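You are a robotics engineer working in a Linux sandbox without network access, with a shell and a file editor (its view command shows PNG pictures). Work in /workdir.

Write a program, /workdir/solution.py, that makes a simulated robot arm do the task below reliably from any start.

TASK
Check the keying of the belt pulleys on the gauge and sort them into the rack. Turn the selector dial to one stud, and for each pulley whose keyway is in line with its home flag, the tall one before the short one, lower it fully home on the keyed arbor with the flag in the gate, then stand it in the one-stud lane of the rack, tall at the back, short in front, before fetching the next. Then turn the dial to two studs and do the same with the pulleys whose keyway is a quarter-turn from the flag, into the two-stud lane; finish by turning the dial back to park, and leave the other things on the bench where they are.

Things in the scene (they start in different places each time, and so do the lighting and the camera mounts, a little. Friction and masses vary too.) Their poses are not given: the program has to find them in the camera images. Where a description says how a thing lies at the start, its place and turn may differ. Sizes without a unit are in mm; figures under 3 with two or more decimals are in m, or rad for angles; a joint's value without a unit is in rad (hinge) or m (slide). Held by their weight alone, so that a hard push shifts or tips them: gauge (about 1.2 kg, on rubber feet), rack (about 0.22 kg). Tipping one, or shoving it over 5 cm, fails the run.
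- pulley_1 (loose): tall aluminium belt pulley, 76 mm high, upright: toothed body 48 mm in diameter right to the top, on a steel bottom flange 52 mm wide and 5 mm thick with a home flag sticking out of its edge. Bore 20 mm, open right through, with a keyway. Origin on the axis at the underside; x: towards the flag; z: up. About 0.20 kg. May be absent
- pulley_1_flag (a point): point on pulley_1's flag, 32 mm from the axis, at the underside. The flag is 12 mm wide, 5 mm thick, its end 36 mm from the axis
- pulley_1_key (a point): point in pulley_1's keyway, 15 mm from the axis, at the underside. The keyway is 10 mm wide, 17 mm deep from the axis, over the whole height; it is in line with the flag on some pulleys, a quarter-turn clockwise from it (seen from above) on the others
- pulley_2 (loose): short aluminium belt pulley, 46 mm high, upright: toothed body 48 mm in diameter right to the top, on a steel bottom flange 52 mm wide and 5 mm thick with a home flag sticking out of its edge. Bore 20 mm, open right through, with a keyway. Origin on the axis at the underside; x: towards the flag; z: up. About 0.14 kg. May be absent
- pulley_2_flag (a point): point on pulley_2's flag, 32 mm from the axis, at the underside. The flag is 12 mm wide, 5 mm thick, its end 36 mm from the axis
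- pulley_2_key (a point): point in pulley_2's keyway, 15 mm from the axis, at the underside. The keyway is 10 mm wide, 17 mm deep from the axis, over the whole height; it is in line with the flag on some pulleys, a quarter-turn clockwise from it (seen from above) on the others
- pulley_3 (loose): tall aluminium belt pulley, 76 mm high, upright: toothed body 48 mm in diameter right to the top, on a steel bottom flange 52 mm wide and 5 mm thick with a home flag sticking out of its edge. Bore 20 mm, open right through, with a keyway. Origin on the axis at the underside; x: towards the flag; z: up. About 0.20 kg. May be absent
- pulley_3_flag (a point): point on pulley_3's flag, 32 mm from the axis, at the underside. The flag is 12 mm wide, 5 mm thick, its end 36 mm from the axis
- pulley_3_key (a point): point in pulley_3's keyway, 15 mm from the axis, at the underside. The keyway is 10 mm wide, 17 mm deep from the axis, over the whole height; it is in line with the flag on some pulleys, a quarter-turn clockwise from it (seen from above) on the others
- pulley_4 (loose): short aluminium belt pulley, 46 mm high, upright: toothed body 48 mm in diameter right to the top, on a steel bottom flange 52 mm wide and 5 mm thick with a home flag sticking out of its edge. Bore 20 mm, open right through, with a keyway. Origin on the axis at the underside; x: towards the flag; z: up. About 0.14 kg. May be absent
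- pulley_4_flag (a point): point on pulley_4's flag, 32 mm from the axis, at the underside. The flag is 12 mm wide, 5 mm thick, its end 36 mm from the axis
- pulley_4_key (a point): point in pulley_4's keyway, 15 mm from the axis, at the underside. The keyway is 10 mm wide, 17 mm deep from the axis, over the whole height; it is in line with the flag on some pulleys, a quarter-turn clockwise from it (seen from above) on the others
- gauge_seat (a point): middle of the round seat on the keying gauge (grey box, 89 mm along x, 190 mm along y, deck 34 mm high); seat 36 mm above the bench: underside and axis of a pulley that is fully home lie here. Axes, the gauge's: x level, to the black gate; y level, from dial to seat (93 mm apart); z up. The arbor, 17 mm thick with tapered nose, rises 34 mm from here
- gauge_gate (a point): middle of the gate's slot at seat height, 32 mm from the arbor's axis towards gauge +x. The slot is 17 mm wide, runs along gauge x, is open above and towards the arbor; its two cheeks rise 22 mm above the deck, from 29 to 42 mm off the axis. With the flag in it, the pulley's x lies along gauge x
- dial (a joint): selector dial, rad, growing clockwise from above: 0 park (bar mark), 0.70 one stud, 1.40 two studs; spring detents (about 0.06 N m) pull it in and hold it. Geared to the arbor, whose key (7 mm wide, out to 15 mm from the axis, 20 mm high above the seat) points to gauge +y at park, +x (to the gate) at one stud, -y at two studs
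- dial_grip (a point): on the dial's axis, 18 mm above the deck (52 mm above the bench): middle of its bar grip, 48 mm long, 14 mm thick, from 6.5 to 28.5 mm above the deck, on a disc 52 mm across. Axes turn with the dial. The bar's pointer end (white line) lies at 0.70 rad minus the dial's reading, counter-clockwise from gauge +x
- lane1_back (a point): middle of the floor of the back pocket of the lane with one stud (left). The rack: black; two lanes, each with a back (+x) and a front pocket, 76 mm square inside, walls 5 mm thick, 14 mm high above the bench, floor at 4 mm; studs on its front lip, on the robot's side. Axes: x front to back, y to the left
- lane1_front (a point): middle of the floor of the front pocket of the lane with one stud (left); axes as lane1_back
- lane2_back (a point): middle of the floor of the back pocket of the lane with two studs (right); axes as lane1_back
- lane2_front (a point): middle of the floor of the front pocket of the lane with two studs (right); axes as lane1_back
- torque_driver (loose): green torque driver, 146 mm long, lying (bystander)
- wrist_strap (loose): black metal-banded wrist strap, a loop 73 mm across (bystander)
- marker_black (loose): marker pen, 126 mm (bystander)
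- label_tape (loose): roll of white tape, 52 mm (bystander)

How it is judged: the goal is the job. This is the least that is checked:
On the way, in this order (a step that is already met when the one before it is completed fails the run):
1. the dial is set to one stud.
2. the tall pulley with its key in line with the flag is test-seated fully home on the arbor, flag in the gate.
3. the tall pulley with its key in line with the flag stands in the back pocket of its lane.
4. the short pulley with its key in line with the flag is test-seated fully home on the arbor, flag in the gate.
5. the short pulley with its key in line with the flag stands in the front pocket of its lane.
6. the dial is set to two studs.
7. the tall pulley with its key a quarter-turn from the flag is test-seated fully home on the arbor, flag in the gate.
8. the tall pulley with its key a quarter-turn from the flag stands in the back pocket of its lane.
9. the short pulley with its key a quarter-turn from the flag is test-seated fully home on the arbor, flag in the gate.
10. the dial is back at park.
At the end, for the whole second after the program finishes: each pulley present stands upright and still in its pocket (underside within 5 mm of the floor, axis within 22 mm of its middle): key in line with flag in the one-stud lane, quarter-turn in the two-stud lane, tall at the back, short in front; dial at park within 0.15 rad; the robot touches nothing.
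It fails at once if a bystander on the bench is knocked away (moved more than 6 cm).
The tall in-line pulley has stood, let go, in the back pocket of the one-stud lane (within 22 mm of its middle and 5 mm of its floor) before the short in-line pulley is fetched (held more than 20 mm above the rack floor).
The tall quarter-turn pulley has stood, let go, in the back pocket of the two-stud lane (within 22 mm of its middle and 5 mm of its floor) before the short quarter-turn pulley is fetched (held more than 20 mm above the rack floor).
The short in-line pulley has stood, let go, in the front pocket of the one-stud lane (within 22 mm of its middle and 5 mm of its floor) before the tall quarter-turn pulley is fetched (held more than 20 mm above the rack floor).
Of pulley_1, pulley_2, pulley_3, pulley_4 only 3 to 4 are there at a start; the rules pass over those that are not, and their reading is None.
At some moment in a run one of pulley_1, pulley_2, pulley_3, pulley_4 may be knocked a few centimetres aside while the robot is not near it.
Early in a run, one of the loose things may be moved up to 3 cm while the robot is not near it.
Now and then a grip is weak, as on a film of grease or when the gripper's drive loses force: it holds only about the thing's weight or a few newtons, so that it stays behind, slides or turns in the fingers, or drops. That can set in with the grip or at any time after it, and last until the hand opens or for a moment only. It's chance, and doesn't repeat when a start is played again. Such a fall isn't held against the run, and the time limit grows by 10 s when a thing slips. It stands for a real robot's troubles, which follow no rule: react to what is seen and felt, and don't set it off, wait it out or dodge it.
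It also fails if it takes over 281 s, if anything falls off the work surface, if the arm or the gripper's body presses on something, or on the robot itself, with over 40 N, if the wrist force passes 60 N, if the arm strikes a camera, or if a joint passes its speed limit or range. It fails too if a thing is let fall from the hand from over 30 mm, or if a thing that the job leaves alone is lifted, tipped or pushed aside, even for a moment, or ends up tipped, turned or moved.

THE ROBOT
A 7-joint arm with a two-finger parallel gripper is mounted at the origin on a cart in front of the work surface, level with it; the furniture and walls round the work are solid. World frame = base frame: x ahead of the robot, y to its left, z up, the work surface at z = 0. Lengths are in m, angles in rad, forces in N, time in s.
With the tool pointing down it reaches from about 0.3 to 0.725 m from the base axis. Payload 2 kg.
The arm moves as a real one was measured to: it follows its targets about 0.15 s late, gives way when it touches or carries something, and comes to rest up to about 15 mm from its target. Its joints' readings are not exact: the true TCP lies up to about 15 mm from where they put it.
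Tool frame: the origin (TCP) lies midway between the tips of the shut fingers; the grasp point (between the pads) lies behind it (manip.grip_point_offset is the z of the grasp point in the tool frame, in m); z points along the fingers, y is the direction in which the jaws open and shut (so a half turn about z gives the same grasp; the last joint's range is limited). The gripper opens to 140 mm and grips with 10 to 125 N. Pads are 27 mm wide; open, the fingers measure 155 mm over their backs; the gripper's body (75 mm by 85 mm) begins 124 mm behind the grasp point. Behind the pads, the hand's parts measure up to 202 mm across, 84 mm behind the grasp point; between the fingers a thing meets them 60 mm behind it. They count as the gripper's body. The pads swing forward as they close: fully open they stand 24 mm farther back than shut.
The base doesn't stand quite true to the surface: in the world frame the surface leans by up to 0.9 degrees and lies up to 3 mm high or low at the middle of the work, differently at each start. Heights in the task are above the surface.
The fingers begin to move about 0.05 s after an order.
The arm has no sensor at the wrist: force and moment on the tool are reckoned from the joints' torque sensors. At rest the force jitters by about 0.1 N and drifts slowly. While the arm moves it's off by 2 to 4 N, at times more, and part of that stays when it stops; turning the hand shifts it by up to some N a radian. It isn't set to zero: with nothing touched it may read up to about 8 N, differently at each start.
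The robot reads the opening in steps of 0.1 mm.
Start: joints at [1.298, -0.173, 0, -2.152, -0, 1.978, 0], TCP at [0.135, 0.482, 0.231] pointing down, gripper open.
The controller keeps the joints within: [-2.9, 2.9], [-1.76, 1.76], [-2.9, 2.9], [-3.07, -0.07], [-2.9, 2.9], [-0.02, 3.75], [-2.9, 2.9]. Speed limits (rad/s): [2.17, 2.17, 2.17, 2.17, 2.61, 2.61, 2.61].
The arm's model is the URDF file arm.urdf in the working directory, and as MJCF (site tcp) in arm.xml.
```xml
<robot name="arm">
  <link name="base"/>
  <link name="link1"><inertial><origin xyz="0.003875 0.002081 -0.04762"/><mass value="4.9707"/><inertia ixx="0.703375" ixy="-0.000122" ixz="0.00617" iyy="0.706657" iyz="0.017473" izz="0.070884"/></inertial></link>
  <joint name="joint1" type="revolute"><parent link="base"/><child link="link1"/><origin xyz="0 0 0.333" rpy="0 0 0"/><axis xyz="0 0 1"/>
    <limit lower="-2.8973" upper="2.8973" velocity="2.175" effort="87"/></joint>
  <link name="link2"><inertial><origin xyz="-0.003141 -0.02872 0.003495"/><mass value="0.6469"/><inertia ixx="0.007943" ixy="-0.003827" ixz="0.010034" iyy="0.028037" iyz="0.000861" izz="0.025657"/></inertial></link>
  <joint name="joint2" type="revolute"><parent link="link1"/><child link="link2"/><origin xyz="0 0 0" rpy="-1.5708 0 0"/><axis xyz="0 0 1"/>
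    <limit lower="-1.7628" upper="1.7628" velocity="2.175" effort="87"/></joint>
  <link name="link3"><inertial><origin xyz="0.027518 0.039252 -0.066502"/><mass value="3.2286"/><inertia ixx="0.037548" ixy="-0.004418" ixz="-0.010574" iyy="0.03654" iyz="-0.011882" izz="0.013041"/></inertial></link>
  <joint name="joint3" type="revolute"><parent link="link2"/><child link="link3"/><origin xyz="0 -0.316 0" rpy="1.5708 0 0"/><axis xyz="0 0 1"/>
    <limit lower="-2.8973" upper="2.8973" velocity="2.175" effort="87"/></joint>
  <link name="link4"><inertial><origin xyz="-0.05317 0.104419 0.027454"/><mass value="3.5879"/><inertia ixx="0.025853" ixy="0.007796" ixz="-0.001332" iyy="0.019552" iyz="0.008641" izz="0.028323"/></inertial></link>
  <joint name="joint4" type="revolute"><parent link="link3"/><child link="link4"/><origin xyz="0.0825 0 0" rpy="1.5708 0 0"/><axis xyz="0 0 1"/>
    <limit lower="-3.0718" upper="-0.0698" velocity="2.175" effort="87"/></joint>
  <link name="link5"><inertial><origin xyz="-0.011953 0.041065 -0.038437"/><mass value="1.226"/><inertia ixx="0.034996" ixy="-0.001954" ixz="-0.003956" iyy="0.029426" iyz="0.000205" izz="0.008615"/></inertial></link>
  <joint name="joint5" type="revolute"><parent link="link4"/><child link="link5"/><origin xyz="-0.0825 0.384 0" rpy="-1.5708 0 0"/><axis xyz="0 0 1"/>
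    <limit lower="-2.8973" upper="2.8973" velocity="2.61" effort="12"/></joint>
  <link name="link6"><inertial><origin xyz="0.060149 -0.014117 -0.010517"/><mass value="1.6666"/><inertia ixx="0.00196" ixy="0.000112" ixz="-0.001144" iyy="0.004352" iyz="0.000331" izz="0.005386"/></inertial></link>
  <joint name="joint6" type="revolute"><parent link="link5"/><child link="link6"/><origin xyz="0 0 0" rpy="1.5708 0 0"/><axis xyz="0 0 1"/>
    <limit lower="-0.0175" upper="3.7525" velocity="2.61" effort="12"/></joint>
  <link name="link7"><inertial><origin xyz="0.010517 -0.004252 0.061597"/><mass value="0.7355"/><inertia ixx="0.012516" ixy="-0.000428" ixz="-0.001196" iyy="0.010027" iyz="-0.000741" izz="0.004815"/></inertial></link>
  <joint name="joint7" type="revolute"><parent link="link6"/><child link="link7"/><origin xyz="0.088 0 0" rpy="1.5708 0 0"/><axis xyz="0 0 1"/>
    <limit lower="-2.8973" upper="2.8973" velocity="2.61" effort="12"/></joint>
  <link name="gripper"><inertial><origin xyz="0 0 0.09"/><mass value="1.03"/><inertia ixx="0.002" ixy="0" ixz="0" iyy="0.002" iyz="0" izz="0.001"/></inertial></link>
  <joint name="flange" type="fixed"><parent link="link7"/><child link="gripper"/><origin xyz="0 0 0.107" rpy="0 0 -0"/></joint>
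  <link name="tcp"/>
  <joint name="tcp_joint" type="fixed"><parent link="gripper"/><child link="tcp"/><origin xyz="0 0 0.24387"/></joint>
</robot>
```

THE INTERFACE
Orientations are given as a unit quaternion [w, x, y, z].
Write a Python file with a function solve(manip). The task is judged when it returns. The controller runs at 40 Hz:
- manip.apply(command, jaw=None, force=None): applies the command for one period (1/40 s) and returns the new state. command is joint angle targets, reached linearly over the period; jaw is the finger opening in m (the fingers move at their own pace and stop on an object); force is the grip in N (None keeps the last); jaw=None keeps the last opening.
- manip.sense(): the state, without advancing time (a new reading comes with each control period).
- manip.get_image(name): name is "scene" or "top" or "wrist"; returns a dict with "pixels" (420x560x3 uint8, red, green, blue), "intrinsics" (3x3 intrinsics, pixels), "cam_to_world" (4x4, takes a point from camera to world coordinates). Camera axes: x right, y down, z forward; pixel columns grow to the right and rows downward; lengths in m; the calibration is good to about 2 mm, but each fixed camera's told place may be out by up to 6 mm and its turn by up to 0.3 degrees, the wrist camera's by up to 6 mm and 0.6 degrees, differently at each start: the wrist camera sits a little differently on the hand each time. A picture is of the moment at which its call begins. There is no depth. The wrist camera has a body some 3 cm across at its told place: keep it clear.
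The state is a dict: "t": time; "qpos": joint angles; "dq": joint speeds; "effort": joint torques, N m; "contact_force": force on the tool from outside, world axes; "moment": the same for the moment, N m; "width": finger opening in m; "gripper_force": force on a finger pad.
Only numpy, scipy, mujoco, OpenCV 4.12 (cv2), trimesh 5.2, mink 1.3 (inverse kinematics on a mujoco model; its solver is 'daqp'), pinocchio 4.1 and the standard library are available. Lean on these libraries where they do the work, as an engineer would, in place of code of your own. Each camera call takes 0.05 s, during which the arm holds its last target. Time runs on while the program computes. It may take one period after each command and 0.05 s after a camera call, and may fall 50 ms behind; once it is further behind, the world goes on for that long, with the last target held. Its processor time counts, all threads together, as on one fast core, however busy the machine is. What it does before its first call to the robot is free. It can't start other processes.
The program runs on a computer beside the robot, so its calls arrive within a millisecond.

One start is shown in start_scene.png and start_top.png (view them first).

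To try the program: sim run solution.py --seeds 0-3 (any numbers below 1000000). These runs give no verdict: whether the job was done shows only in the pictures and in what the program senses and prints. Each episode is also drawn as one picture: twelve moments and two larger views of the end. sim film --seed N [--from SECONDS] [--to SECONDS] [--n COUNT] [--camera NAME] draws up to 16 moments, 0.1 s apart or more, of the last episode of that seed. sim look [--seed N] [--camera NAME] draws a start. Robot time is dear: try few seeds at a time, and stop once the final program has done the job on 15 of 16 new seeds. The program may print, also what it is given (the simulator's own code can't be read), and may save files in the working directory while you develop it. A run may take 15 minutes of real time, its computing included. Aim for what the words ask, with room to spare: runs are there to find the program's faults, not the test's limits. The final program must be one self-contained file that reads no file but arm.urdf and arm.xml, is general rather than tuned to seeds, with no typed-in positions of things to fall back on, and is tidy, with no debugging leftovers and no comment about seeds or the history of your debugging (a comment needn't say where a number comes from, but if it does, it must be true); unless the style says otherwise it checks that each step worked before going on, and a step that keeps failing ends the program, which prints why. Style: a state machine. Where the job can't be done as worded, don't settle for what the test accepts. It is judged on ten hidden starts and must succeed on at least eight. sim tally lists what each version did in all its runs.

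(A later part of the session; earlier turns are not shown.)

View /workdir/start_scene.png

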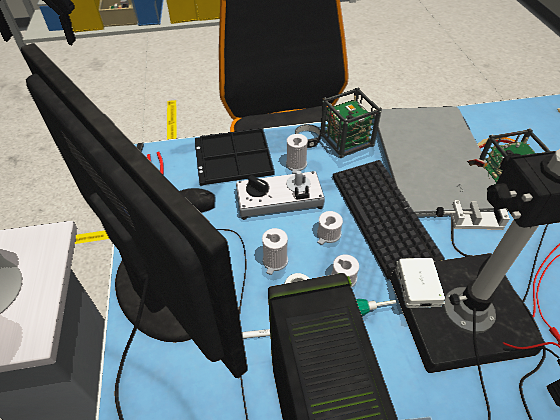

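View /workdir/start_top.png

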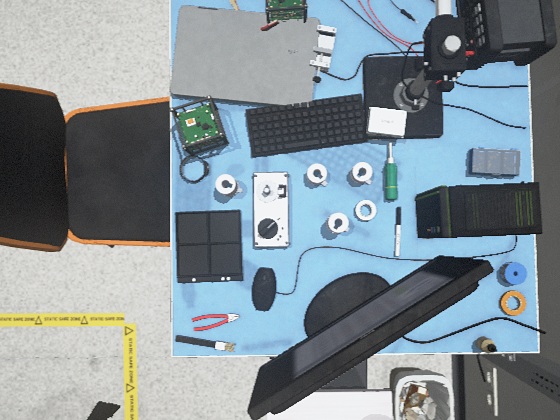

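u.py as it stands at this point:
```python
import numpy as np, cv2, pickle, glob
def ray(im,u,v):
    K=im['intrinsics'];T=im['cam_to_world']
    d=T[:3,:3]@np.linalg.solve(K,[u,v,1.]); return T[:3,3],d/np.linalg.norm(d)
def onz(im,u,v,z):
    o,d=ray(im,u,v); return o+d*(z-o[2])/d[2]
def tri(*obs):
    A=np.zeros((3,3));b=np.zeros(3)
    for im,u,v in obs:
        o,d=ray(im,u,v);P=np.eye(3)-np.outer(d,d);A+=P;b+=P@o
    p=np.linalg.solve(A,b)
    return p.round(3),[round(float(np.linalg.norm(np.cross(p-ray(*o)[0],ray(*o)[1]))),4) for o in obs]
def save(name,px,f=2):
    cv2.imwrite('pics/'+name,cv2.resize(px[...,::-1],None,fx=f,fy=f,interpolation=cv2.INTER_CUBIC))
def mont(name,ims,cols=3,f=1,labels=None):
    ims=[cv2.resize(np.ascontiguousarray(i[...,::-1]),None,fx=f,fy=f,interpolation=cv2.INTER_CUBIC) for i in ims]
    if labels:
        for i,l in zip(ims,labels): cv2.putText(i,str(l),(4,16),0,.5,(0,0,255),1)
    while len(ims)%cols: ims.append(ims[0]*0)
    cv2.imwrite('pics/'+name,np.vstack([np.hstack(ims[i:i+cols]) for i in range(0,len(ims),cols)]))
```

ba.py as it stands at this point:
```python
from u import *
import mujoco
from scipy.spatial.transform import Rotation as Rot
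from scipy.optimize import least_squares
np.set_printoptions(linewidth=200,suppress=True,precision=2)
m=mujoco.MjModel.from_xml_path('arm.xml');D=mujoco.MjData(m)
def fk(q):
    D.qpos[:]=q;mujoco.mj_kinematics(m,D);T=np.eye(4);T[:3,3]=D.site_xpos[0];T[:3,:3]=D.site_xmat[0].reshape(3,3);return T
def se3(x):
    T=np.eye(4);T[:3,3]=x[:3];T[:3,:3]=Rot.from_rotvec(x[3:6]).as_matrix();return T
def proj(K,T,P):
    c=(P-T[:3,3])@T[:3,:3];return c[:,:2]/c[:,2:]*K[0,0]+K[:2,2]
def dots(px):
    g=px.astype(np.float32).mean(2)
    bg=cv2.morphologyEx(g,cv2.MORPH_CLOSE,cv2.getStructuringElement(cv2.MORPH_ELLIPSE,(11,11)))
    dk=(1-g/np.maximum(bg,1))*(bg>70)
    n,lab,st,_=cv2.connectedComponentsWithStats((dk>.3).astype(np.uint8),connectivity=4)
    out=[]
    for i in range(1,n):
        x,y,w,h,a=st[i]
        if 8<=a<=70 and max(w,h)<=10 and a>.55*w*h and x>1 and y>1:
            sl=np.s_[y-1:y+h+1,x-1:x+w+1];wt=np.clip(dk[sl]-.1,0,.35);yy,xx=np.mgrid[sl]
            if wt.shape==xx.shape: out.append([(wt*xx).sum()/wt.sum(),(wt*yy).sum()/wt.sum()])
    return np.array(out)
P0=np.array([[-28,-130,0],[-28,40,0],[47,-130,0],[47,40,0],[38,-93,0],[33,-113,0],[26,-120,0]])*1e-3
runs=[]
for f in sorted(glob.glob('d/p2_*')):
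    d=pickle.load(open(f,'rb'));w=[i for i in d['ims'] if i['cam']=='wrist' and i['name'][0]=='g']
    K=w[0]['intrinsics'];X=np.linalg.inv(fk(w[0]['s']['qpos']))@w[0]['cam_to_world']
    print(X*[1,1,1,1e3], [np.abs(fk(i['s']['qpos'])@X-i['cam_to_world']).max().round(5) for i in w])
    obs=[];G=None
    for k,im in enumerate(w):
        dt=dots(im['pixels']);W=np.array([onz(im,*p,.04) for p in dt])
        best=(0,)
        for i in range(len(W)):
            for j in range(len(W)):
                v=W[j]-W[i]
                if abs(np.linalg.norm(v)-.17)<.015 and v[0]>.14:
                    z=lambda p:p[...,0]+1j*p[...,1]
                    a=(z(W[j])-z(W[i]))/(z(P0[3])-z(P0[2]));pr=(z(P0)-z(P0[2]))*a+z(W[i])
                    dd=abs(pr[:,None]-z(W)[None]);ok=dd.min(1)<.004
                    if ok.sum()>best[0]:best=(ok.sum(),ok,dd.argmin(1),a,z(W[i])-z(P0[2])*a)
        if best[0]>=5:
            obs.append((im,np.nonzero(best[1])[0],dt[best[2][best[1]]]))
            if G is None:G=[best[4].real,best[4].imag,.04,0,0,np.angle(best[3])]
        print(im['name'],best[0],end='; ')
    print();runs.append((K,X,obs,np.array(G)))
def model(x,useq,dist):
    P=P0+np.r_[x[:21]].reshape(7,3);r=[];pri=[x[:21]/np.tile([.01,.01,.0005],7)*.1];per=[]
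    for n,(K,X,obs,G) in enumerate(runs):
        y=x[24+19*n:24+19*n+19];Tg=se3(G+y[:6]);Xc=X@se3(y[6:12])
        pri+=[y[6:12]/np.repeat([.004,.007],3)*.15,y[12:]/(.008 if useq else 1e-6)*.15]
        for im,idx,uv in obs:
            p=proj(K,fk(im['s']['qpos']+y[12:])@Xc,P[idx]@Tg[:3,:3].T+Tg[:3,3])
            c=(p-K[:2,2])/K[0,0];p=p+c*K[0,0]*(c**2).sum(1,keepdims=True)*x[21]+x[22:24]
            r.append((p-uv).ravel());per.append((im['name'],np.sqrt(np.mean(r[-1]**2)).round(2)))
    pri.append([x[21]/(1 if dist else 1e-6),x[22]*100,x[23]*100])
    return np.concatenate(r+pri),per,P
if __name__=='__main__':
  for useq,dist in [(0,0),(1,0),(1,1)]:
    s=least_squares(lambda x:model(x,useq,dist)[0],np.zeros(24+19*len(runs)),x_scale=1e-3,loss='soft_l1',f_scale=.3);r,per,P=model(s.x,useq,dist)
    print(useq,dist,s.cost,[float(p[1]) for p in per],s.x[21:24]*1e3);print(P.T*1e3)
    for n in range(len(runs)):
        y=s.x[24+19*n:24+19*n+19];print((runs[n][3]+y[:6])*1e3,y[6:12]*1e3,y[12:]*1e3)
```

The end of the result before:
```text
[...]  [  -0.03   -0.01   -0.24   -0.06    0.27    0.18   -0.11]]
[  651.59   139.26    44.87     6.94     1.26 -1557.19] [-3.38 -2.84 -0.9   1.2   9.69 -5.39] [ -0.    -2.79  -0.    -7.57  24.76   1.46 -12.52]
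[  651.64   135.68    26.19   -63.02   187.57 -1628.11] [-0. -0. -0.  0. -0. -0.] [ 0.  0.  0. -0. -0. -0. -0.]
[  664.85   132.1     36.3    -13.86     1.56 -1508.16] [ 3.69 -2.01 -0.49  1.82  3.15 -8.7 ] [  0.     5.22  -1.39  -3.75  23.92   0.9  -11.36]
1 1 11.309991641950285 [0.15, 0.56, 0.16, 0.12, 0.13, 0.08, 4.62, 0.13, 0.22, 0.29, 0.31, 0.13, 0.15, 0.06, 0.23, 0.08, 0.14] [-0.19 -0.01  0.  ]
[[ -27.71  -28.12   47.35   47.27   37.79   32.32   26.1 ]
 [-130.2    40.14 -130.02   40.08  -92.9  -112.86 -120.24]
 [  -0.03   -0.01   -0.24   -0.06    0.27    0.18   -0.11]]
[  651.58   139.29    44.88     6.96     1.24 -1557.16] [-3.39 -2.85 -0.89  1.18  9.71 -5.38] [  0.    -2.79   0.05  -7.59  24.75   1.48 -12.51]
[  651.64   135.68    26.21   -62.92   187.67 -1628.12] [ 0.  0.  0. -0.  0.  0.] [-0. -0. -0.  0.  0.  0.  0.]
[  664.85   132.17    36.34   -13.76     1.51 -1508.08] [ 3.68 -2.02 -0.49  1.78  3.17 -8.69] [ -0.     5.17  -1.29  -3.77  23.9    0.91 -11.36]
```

```bash
cd /workdir; python -c "
from u import *
o=[]
for k,f in enumerate(sorted(glob.glob('d/p2_*'))):
  d=pickle.load(open(f,'rb'))
  w={i['name']:i for i in d['ims'] if i['cam']=='wrist'}
  o+=[w['start']['pixels'][190:330,150:430],w['g4']['pixels'][150:290,150:430]]
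mont('a.png',o,2,3)
"
```

View /workdir/pics/a.png

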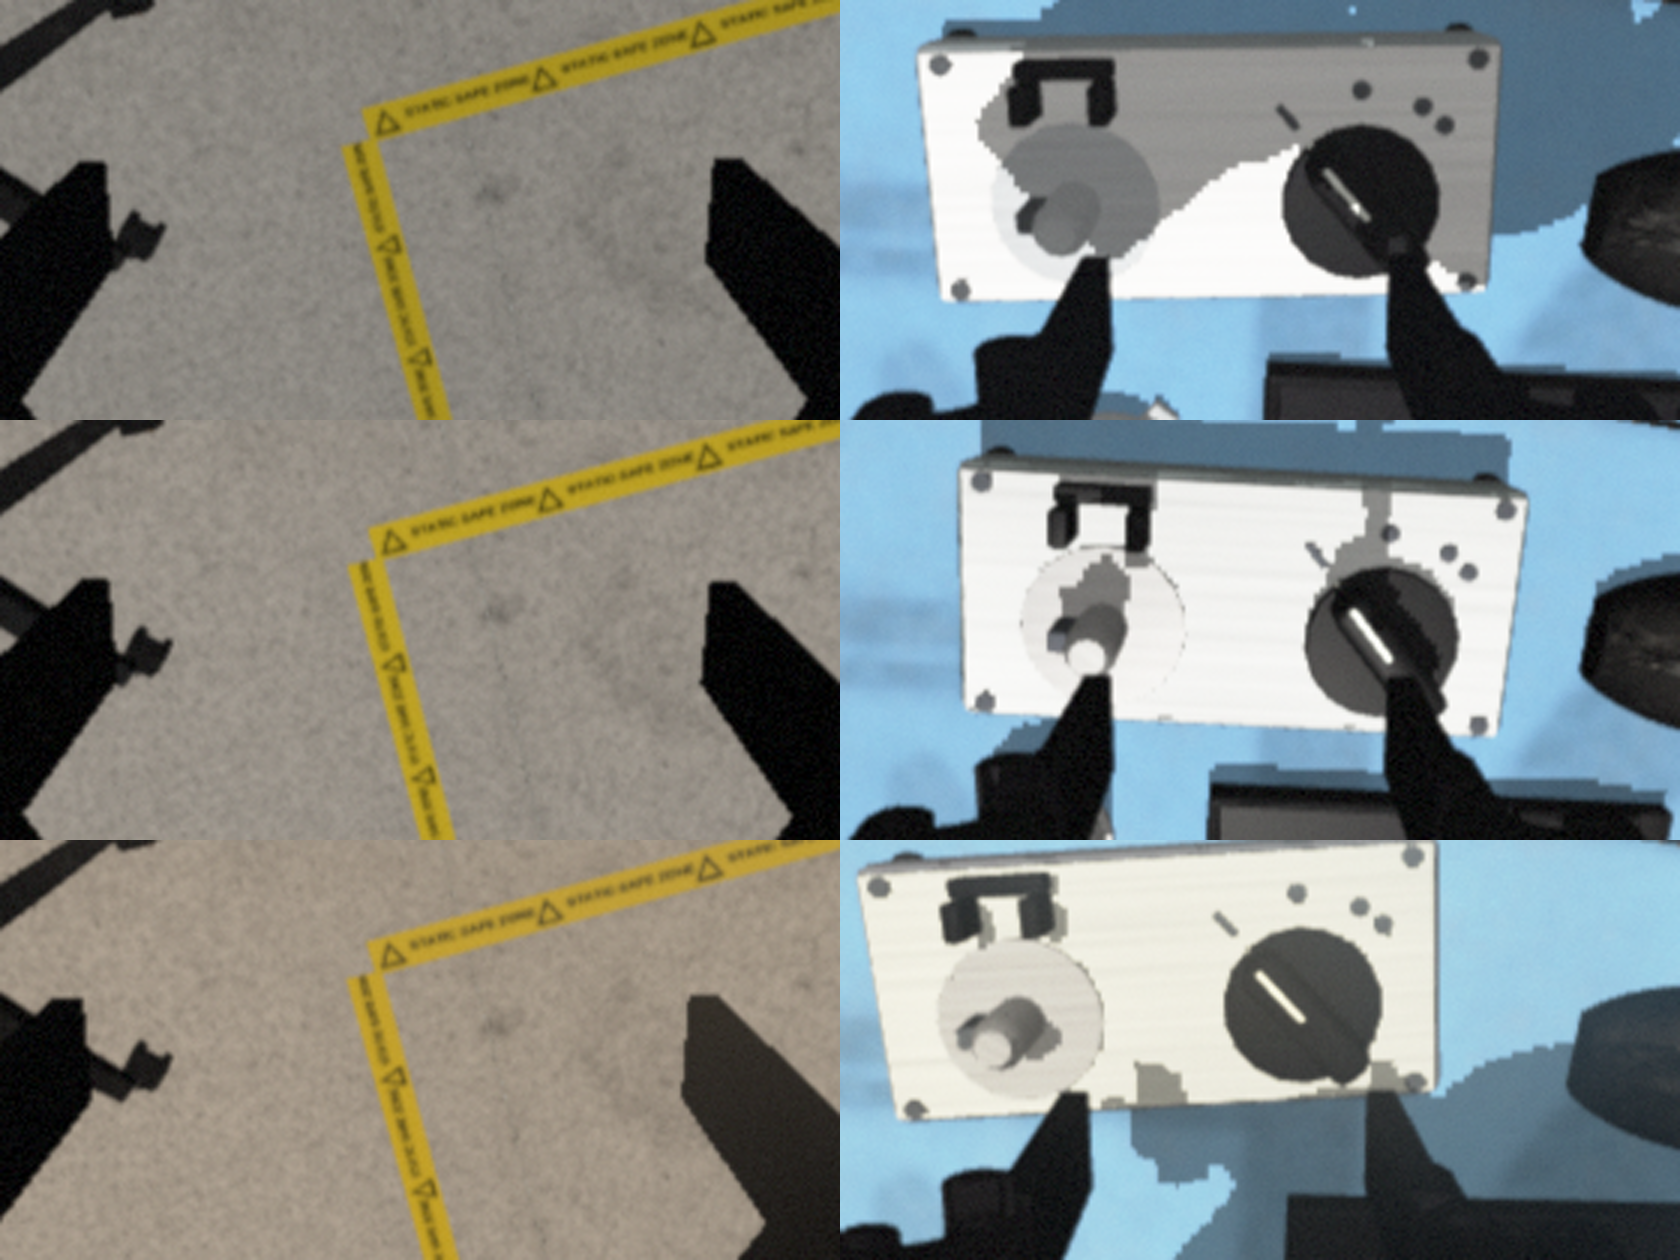

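```bash
cd /workdir; cat > t3.py <<'E'
from ba import *
o=[]
for k,f in enumerate(sorted(glob.glob('d/p2_*'))):
  d=pickle.load(open(f,'rb'))
  w={i['name']:i for i in d['ims'] if i['cam']=='wrist'}
  for n in ('g1','g3'):
    px=w[n]['pixels'];g=px.astype(np.float32).mean(2)
    bg=cv2.morphologyEx(g,cv2.MORPH_CLOSE,cv2.getStructuringElement(cv2.MORPH_ELLIPSE,(11,11)))
    dk=np.dstack([np.clip((1-g/bg)*400,0,255).astype(np.uint8)]*3)
    for p in dots(px): cv2.circle(dk,tuple(p.round().astype(int)),6,(255,0,0))
    o+=[dk[140:300,160:420]]
mont('a.png',o,2,3)
E
python t3.py >/dev/null
```

View /workdir/pics/a.png

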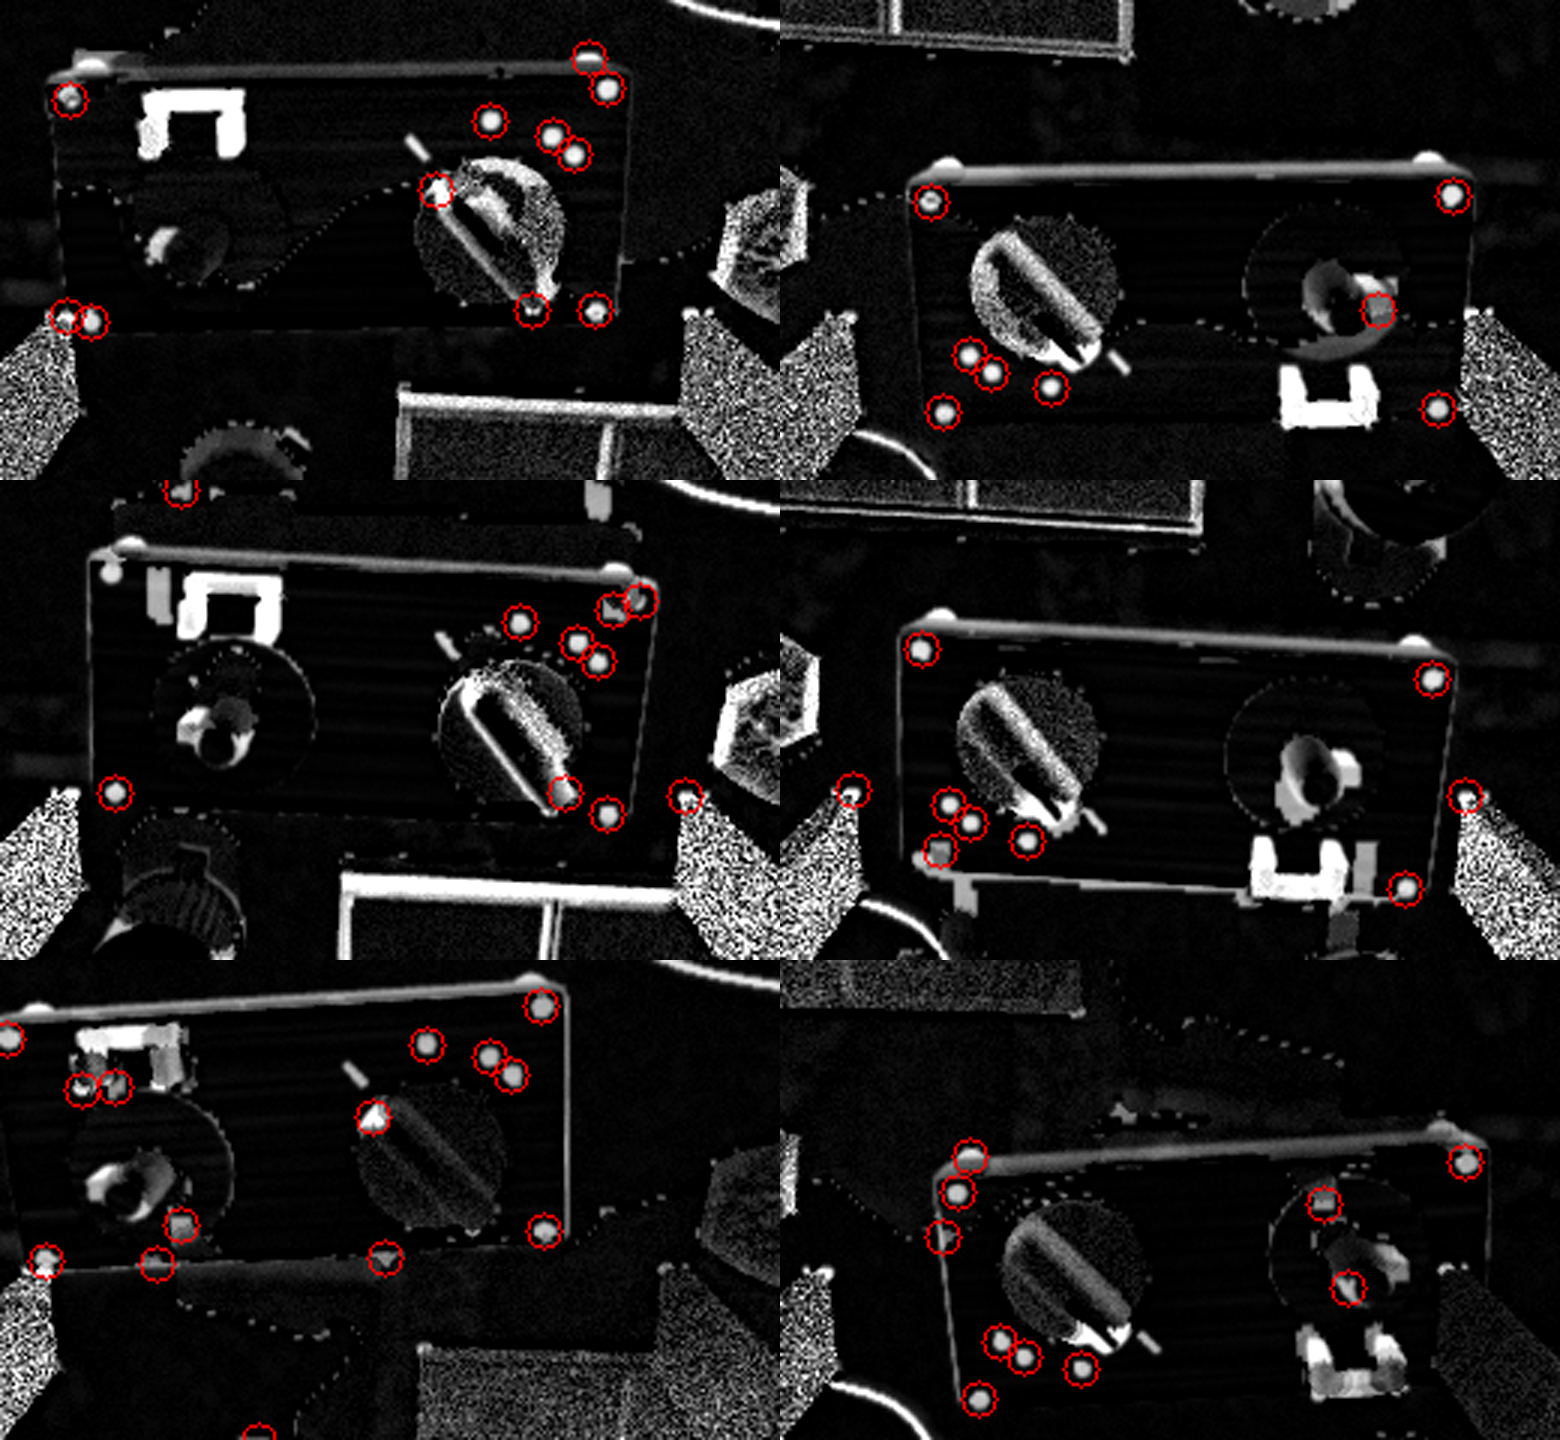

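```bash
cd /workdir; cat > t3.py <<'E'
from ba import *
for k,f in enumerate(sorted(glob.glob('d/p2_*'))):
  d=pickle.load(open(f,'rb'))
  w={i['name']:i for i in d['ims'] if i['cam']=='wrist'}
  im=w['g3'];W=np.array([onz(im,*p,.04) for p in dots(im['pixels'])]);W=W[(abs(W[:,1]-.13)<.07)&(abs(W[:,0]-.6)<.13)]
  print(W[:,:2].T*1e3)
E
python t3.py | tail -6
```

```text
[[698.35 524.57 676.29 534.91 542.49 562.84 699.27 525.04]
 [156.35 154.59 115.96  99.51  93.24  87.8   79.3   77.77]]
[[522.18 692.21 495.97 706.01 528.71 535.59 555.   524.11 688.07]
 [165.24 155.17 115.86 114.15 110.98 104.34  97.52  94.41  79.36]]
[[538.22 703.52 532.96 656.49 527.   665.95 545.63 553.41 573.66 536.87]
 [156.45 153.84 143.58 139.84 128.03 109.36  89.94  84.    79.52  67.57]]
```

```bash
cd /workdir; python - <<'E'
s=open('ba.py').read()
a=s.index("        for i in range(len(W)):");b=s.index("        if best[0]>=5")
s=s[:a]+'''        z=lambda p:p[...,0]+1j*p[...,1]
        for i in range(len(W)):
          for j in range(len(W)):
            for p,q in [(0,1),(2,3),(4,3),(6,1),(0,3)]:
                a=(z(W[j])-z(W[i]))/(z(P0[q])-z(P0[p]))
                if abs(abs(a)-1)<.08 and abs(np.angle(a)+1.57)<.3:
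                    pr=(z(P0)-z(P0[p]))*a+z(W[i])
                    dd=abs(pr[:,None]-z(W)[None]);ok=dd.min(1)<.002
                    if ok.sum()>best[0]:best=(ok.sum(),ok,dd.argmin(1),a,z(W[i])-z(P0[p])*a)
'''+s[b:]
s=s.replace("print(X*[1,1,1,1e3], [np.abs(fk(i['s']['qpos'])@X-i['cam_to_world']).max().round(5) for i in w])","")
s=s.replace("best[0]>=5","best[0]>=4")
open('ba.py','w').write(s)
E
python ba.py
```

```text
g0 7; g1 7; g2 7; g3 7; g4 7; g5 7; g6 6; g7 6; g8 7; g9 2; 
g0 6; g1 6; g2 6; g3 6; g4 4; g5 5; g6 6; g7 4; g8 6; g9 2; 
g0 5; g1 7; g2 6; g3 6; g4 6; g5 7; g6 6; g7 5; g8 5; g9 2; 
0 0 14.009535556910471 [0.35, 0.46, 0.52, 0.3, 0.12, 0.84, 0.19, 0.21, 0.33, 0.41, 0.31, 0.38, 0.26, 0.15, 0.56, 0.23, 0.44, 0.26, 0.35, 0.2, 0.76, 0.35, 0.14, 0.57, 0.16, 0.2, 0.35] [-0.   -0.06 -0.09]
[[ -27.95  -28.18   47.45   47.23   37.9    32.38   26.17]
 [-130.37   40.48 -130.09   40.13  -92.95 -112.93 -120.27]
 [   0.2    -0.18   -0.1     0.2    -0.12    0.06   -0.06]]
[  655.77   132.13    49.19     3.56   -16.87 -1569.67] [ -3.24  -9.55  -3.28 -22.08   9.95   9.82] [ 0.  0. -0. -0.  0. -0.  0.]
[  648.68   134.03    43.49     2.28   -24.12 -1626.96] [ -1.26 -11.88  -3.15 -27.13  -0.21  -1.01] [-0.  0. -0. -0.  0. -0. -0.]
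[  669.18   125.81    44.19    -9.75    -5.44 -1520.7 ] [  3.49  -9.71  -3.47 -25.14   4.59   7.59] [-0.  0. -0. -0.  0. -0.  0.]
1 0 4.013836324579257 [0.13, 0.51, 0.19, 0.07, 0.07, 0.11, 0.18, 0.09, 0.23, 0.13, 0.38, 0.09, 0.07, 0.07, 0.08, 0.15, 0.28, 0.16, 0.33, 0.15, 0.19, 0.09, 0.08, 0.24, 0.08, 0.08, 0.13] [ 0.   -0.01  0.  ]
[[ -27.65  -27.99   47.35   47.15   37.78   32.29   26.08]
 [-130.09   40.01 -130.02   40.06  -92.94 -112.85 -120.17]
 [  -0.     -0.02   -0.1     0.01   -0.01    0.12    0.01]]
[  650.43   145.44    42.36     8.65     7.32 -1546.05] [-3.41 -2.98 -0.81  0.68  9.8  -6.21] [ -0.     4.08   8.28  -3.88  25.09   1.51 -14.4 ]
[  643.72   136.53    32.97     0.63     0.31 -1618.86] [ -0.71  -4.79  -0.43  -2.55  -2.27 -12.09] [  0.     9.01  -5.25  -4.1   22.67   1.07 -15.56]
[  665.21   130.86    36.34   -11.42     3.68 -1510.49] [ 3.75 -2.29 -0.51  0.8   2.87 -8.22] [ -0.     6.06  -2.69  -2.85  23.05   0.5  -10.51]
1 1 4.012806532448109 [0.13, 0.51, 0.19, 0.07, 0.07, 0.11, 0.18, 0.09, 0.23, 0.13, 0.38, 0.09, 0.07, 0.07, 0.08, 0.14, 0.28, 0.16, 0.33, 0.15, 0.19, 0.09, 0.08, 0.24, 0.08, 0.08, 0.13] [ 0.85 -0.01  0.  ]
[[ -27.66  -28.     47.35   47.15   37.79   32.29   26.08]
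 [-130.09   40.02 -130.02   40.07  -92.95 -112.85 -120.18]
 [  -0.01   -0.02   -0.1     0.     -0.01    0.12    0.01]]
[  650.46   145.27    42.31     8.55     7.38 -1546.28] [-3.38 -2.97 -0.81  0.76  9.7  -6.24] [  0.     4.1    8.01  -3.82  25.14   1.42 -14.41]
[  643.76   136.52    33.       0.74     0.29 -1618.87] [ -0.69  -4.79  -0.43  -2.51  -2.32 -12.13] [  0.     8.88  -5.29  -4.06  22.71   1.02 -15.56]
[  665.2    130.65    36.23   -11.7      3.86 -1510.73] [ 3.8  -2.27 -0.52  0.9   2.71 -8.29] [  0.     6.16  -2.99  -2.77  23.11   0.35 -10.51]
```

```bash
cd /workdir; cat > t3.py <<'E'
from ba import *
s=least_squares(lambda x:model(x,1,0)[0],np.zeros(24+19*len(runs)),x_scale=1e-3,loss='cauchy',f_scale=.2);x=s.x;r,per,P=model(s.x,1,0)
print(P.T*1e3)
for n,(K,X,obs,G) in enumerate(runs):
    y=x[24+19*n:24+19*n+19];Tg=se3(G+y[:6]);Xc=X@se3(y[6:12])
    for im,idx,uv in obs:
        p=proj(K,fk(im['s']['qpos']+y[12:])@Xc,P[idx]@Tg[:3,:3].T+Tg[:3,3]);print(im['name'],idx,(p-uv)[:,0],(p-uv)[:,1])
# rectified mean of the deck, 0.2 mm/px
for zi,z in enumerate([0,.002,.0065,.036]):
  acc=[]
  for n,(K,X,obs,G) in enumerate(runs):
    y=x[24+19*n:24+19*n+19];Tg=se3(G+y[:6]);Xc=X@se3(y[6:12])
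    for im,idx,uv in obs:
        gx,gy=np.meshgrid(np.arange(-225,325)*2e-4,np.arange(-725,275)*2e-4,indexing='ij')
        Q=np.stack([gx,gy,gx*0+z],-1).reshape(-1,3)@Tg[:3,:3].T+Tg[:3,3]
        p=proj(K,fk(im['s']['qpos']+y[12:])@Xc,Q).reshape(*gx.shape,2).astype(np.float32)
        acc.append(cv2.remap(im['pixels'],p[...,0],p[...,1],cv2.INTER_CUBIC))
  a=np.percentile(acc,60,axis=0).astype(np.uint8)
  for c,rs in [((725,225),(42.5,130,140)),((725-465,225),(130,))]:
      cv2.drawMarker(a,c,(255,0,0),0,10)
      for r in rs:
          for t in np.arange(0,6.28,.2): cv2.circle(a,(round(c[0]+r*np.cos(t)),round(c[1]+r*np.sin(t))),1,(255,0,0),-1)
  globals().setdefault('o',[]).append(a)
mont('a.png',o,2)
E
python t3.py | tail -30
```

View /workdir/pics/a.png

```text
[[ -27.61  -28.02   47.32   47.2    37.76   32.27   26.08]
 [-130.09   39.97 -130.01   40.1   -92.95 -112.84 -120.18]
 [  -0.09    0.04   -0.12   -0.07    0.06    0.15    0.03]]
g0 [0 1 2 3 4 5 6] [-0.22  0.04 -0.02  0.03  0.11  0.   -0.06] [-0.2   0.09  0.04  0.07  0.23 -0.08  0.01]
g1 [0 1 2 3 4 5 6] [ 0.06  0.06  0.04 -0.58 -0.02 -0.06 -0.02] [-0.03  0.01 -0.11 -1.93 -0.02 -0.03  0.07]
g2 [0 1 2 3 4 5 6] [ 0.06  0.05 -0.09  0.54  0.07 -0.05  0.06] [ 0.26 -0.03 -0.05  0.02  0.23  0.03 -0.02]
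g3 [0 1 2 3 4 5 6] [-0.07 -0.06  0.    0.04  0.02 -0.04  0.02] [-0.02 -0.03 -0.    0.16  0.   -0.01 -0.09]
g4 [0 1 2 3 4 5 6] [-0.05  0.13  0.03  0.04 -0.03  0.06  0.02] [ 0.07 -0.06 -0.1  -0.24 -0.04  0.    0.02]
g5 [0 1 2 3 4 5 6] [ 0.06  0.05 -0.03 -0.04 -0.08  0.05 -0.02] [ 0.06  0.08 -0.13  0.24 -0.01 -0.08 -0.03]
g6 [0 2 3 4 5 6] [ 0.22  0.03  0.06 -0.12 -0.22 -0.06] [ 0.35  0.16 -0.42 -0.1  -0.01  0.04]
g7 [1 2 3 4 5 6] [-0.01  0.06 -0.03  0.02 -0.06 -0.01] [ 0.09 -0.07 -0.36 -0.07  0.01  0.11]
g8 [0 1 2 3 4 5 6] [-0.08 -0.04  0.09  0.01 -0.03 -0.   -0.05] [-0.86  0.19 -0.04 -0.04 -0.04  0.02  0.08]
g0 [0 1 3 4 5 6] [ 0.07  0.03  0.44 -0.12 -0.1  -0.03] [-0.01  0.07 -0.25  0.13 -0.01 -0.12]
g1 [0 1 2 4 5 6] [ 0.06  0.04 -1.16 -0.04  0.1   0.02] [ 0.03 -0.08 -0.7  -0.02  0.01  0.02]
g2 [0 1 2 4 5 6] [-0.1  -0.04 -0.01  0.09  0.04 -0.11] [ 0.01  0.03 -0.03  0.04  0.25 -0.03]
g3 [0 1 3 4 5 6] [-0.13  0.02  0.1   0.04 -0.03 -0.04] [ 0.01 -0.07  0.02 -0.04  0.03 -0.04]
g4 [0 1 5 6] [-0.02 -0.12  0.   -0.01] [ 0.06  0.05 -0.01  0.11]
g5 [0 1 4 5 6] [-0.01 -0.09  0.02  0.04  0.02] [-0.16  0.07  0.    0.09 -0.04]
g6 [0 1 3 4 5 6] [-0.06  0.    0.1   0.07 -0.03 -0.02] [-0.02  0.05 -0.65 -0.02  0.07 -0.13]
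g7 [1 2 4 6] [ 0.01 -0.23  0.05  0.11] [-0.07  0.76  0.24  0.04]
g8 [0 1 2 4 5 6] [ 0.12  0.14 -0.05 -0.06 -0.36  0.08] [ 0.03  0.01  0.15 -0.07 -0.29 -0.11]
g0 [0 1 2 3 4] [ 0.96  0.14  0.08 -0.09  0.03] [-0.43 -0.21  0.16  0.02  0.02]
g1 [0 1 2 3 4 5 6] [-0.01 -0.3  -0.03  0.06  0.07 -0.04 -0.05] [-0.01 -0.27 -0.01  0.17 -0.02  0.09 -0.07]
g2 [0 2 3 4 5 6] [-0.   -0.01  0.37  0.03  0.14 -0.31] [ 0.16  0.06 -0.09 -0.24 -0.21  0.14]
g3 [0 1 2 4 5 6] [-0.14  0.06 -0.02  0.04 -0.08 -0.02] [-0.13 -0.   -0.1   0.03  0.1   0.09]
g4 [1 2 3 4 5 6] [-0.06  0.02  0.04  0.13  0.05 -0.02] [-0.12  0.03 -0.02 -0.01  0.04  0.09]
g5 [0 1 2 3 4 5 6] [-0.   -0.05 -0.17 -0.12  0.08  0.17  0.28] [-0.85 -0.11  0.03  0.17 -0.02  0.03  0.04]
g6 [0 2 3 4 5 6] [-0.02 -0.03  0.02 -0.16 -0.02  0.03] [-0.09  0.04  0.04  0.03  0.06 -0.13]
g7 [1 2 4 5 6] [-0.12 -0.06 -0.    0.05  0.07] [ 0.1  -0.04  0.09 -0.1   0.  ]
g8 [2 3 4 5 6] [-0.04 -0.03  0.01  0.03 -0.03] [ 0.35  0.23 -0.07 -0.13 -0.07]
```

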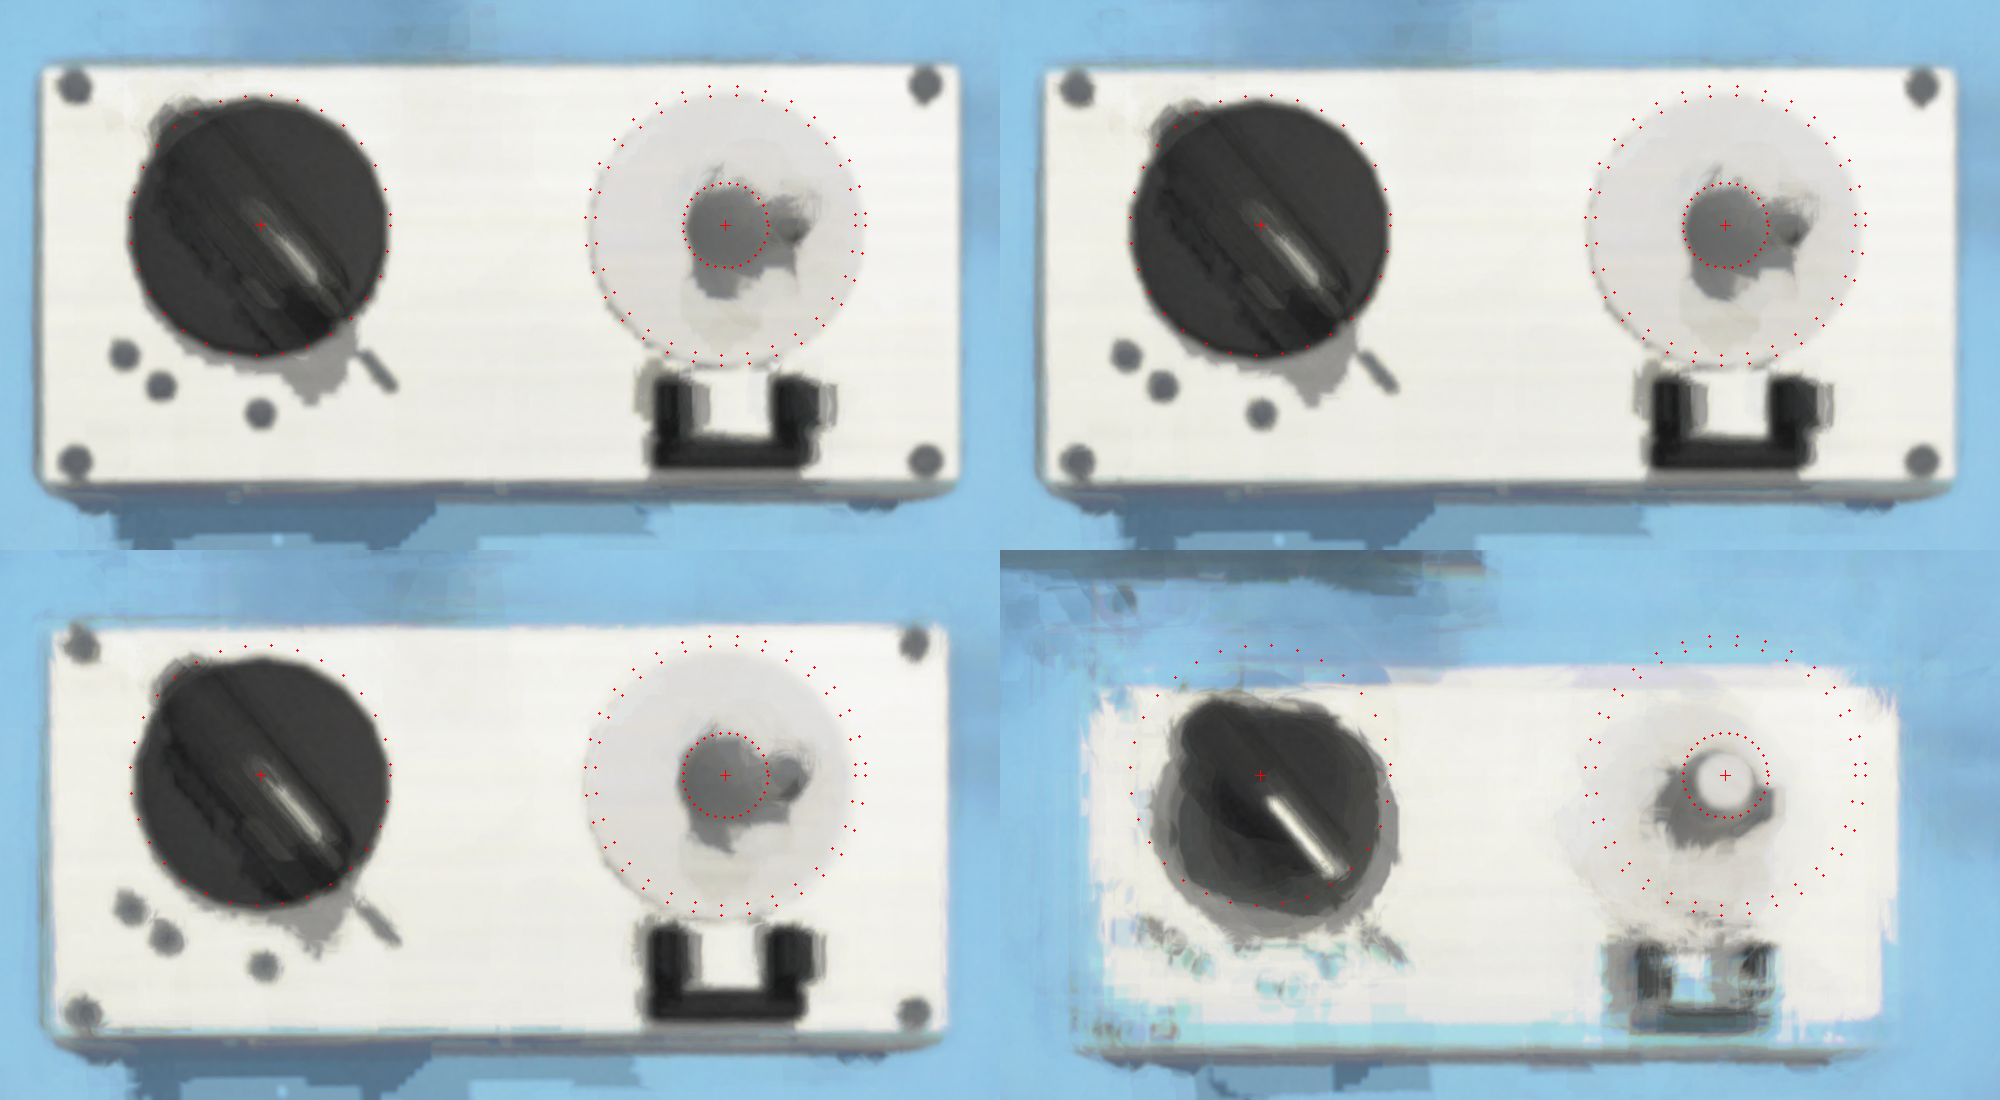

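```bash
cd /workdir; cat > t3.py <<'E'
from ba import *
s=least_squares(lambda x:model(x,1,0)[0],np.zeros(24+19*len(runs)),x_scale=1e-3,loss='cauchy',f_scale=.2);x=s.x
o=[]
for n,f in enumerate(sorted(glob.glob('d/p2_*'))):
    d=pickle.load(open(f,'rb'));im=[i for i in d['ims'] if i['name']=='rack'][0]
    K,X,obs,G=runs[n];y=x[24+19*n:24+19*n+19];Tg=se3(G+y[:6]);Xc=X@se3(y[6:12])
    gx,gy=np.meshgrid(np.arange(0,560)*4e-4-.025+0*.0,np.arange(0,600)*4e-4-.04,indexing='ij')
    Q=np.stack([-gx-.075,-gy-.06,gx*0-.0205],-1).reshape(-1,3)@Tg[:3,:3].T+Tg[:3,3]
    p=proj(K,fk(im['s']['qpos']+y[12:])@Xc,Q).reshape(*gx.shape,2).astype(np.float32)
    o.append((255*(cv2.remap(im['pixels'],p[...,0],p[...,1],cv2.INTER_CUBIC)/255)**.6).astype(np.uint8))
mont('a.png',o,3)
E
python t3.py >/dev/null
```

View /workdir/pics/a.png

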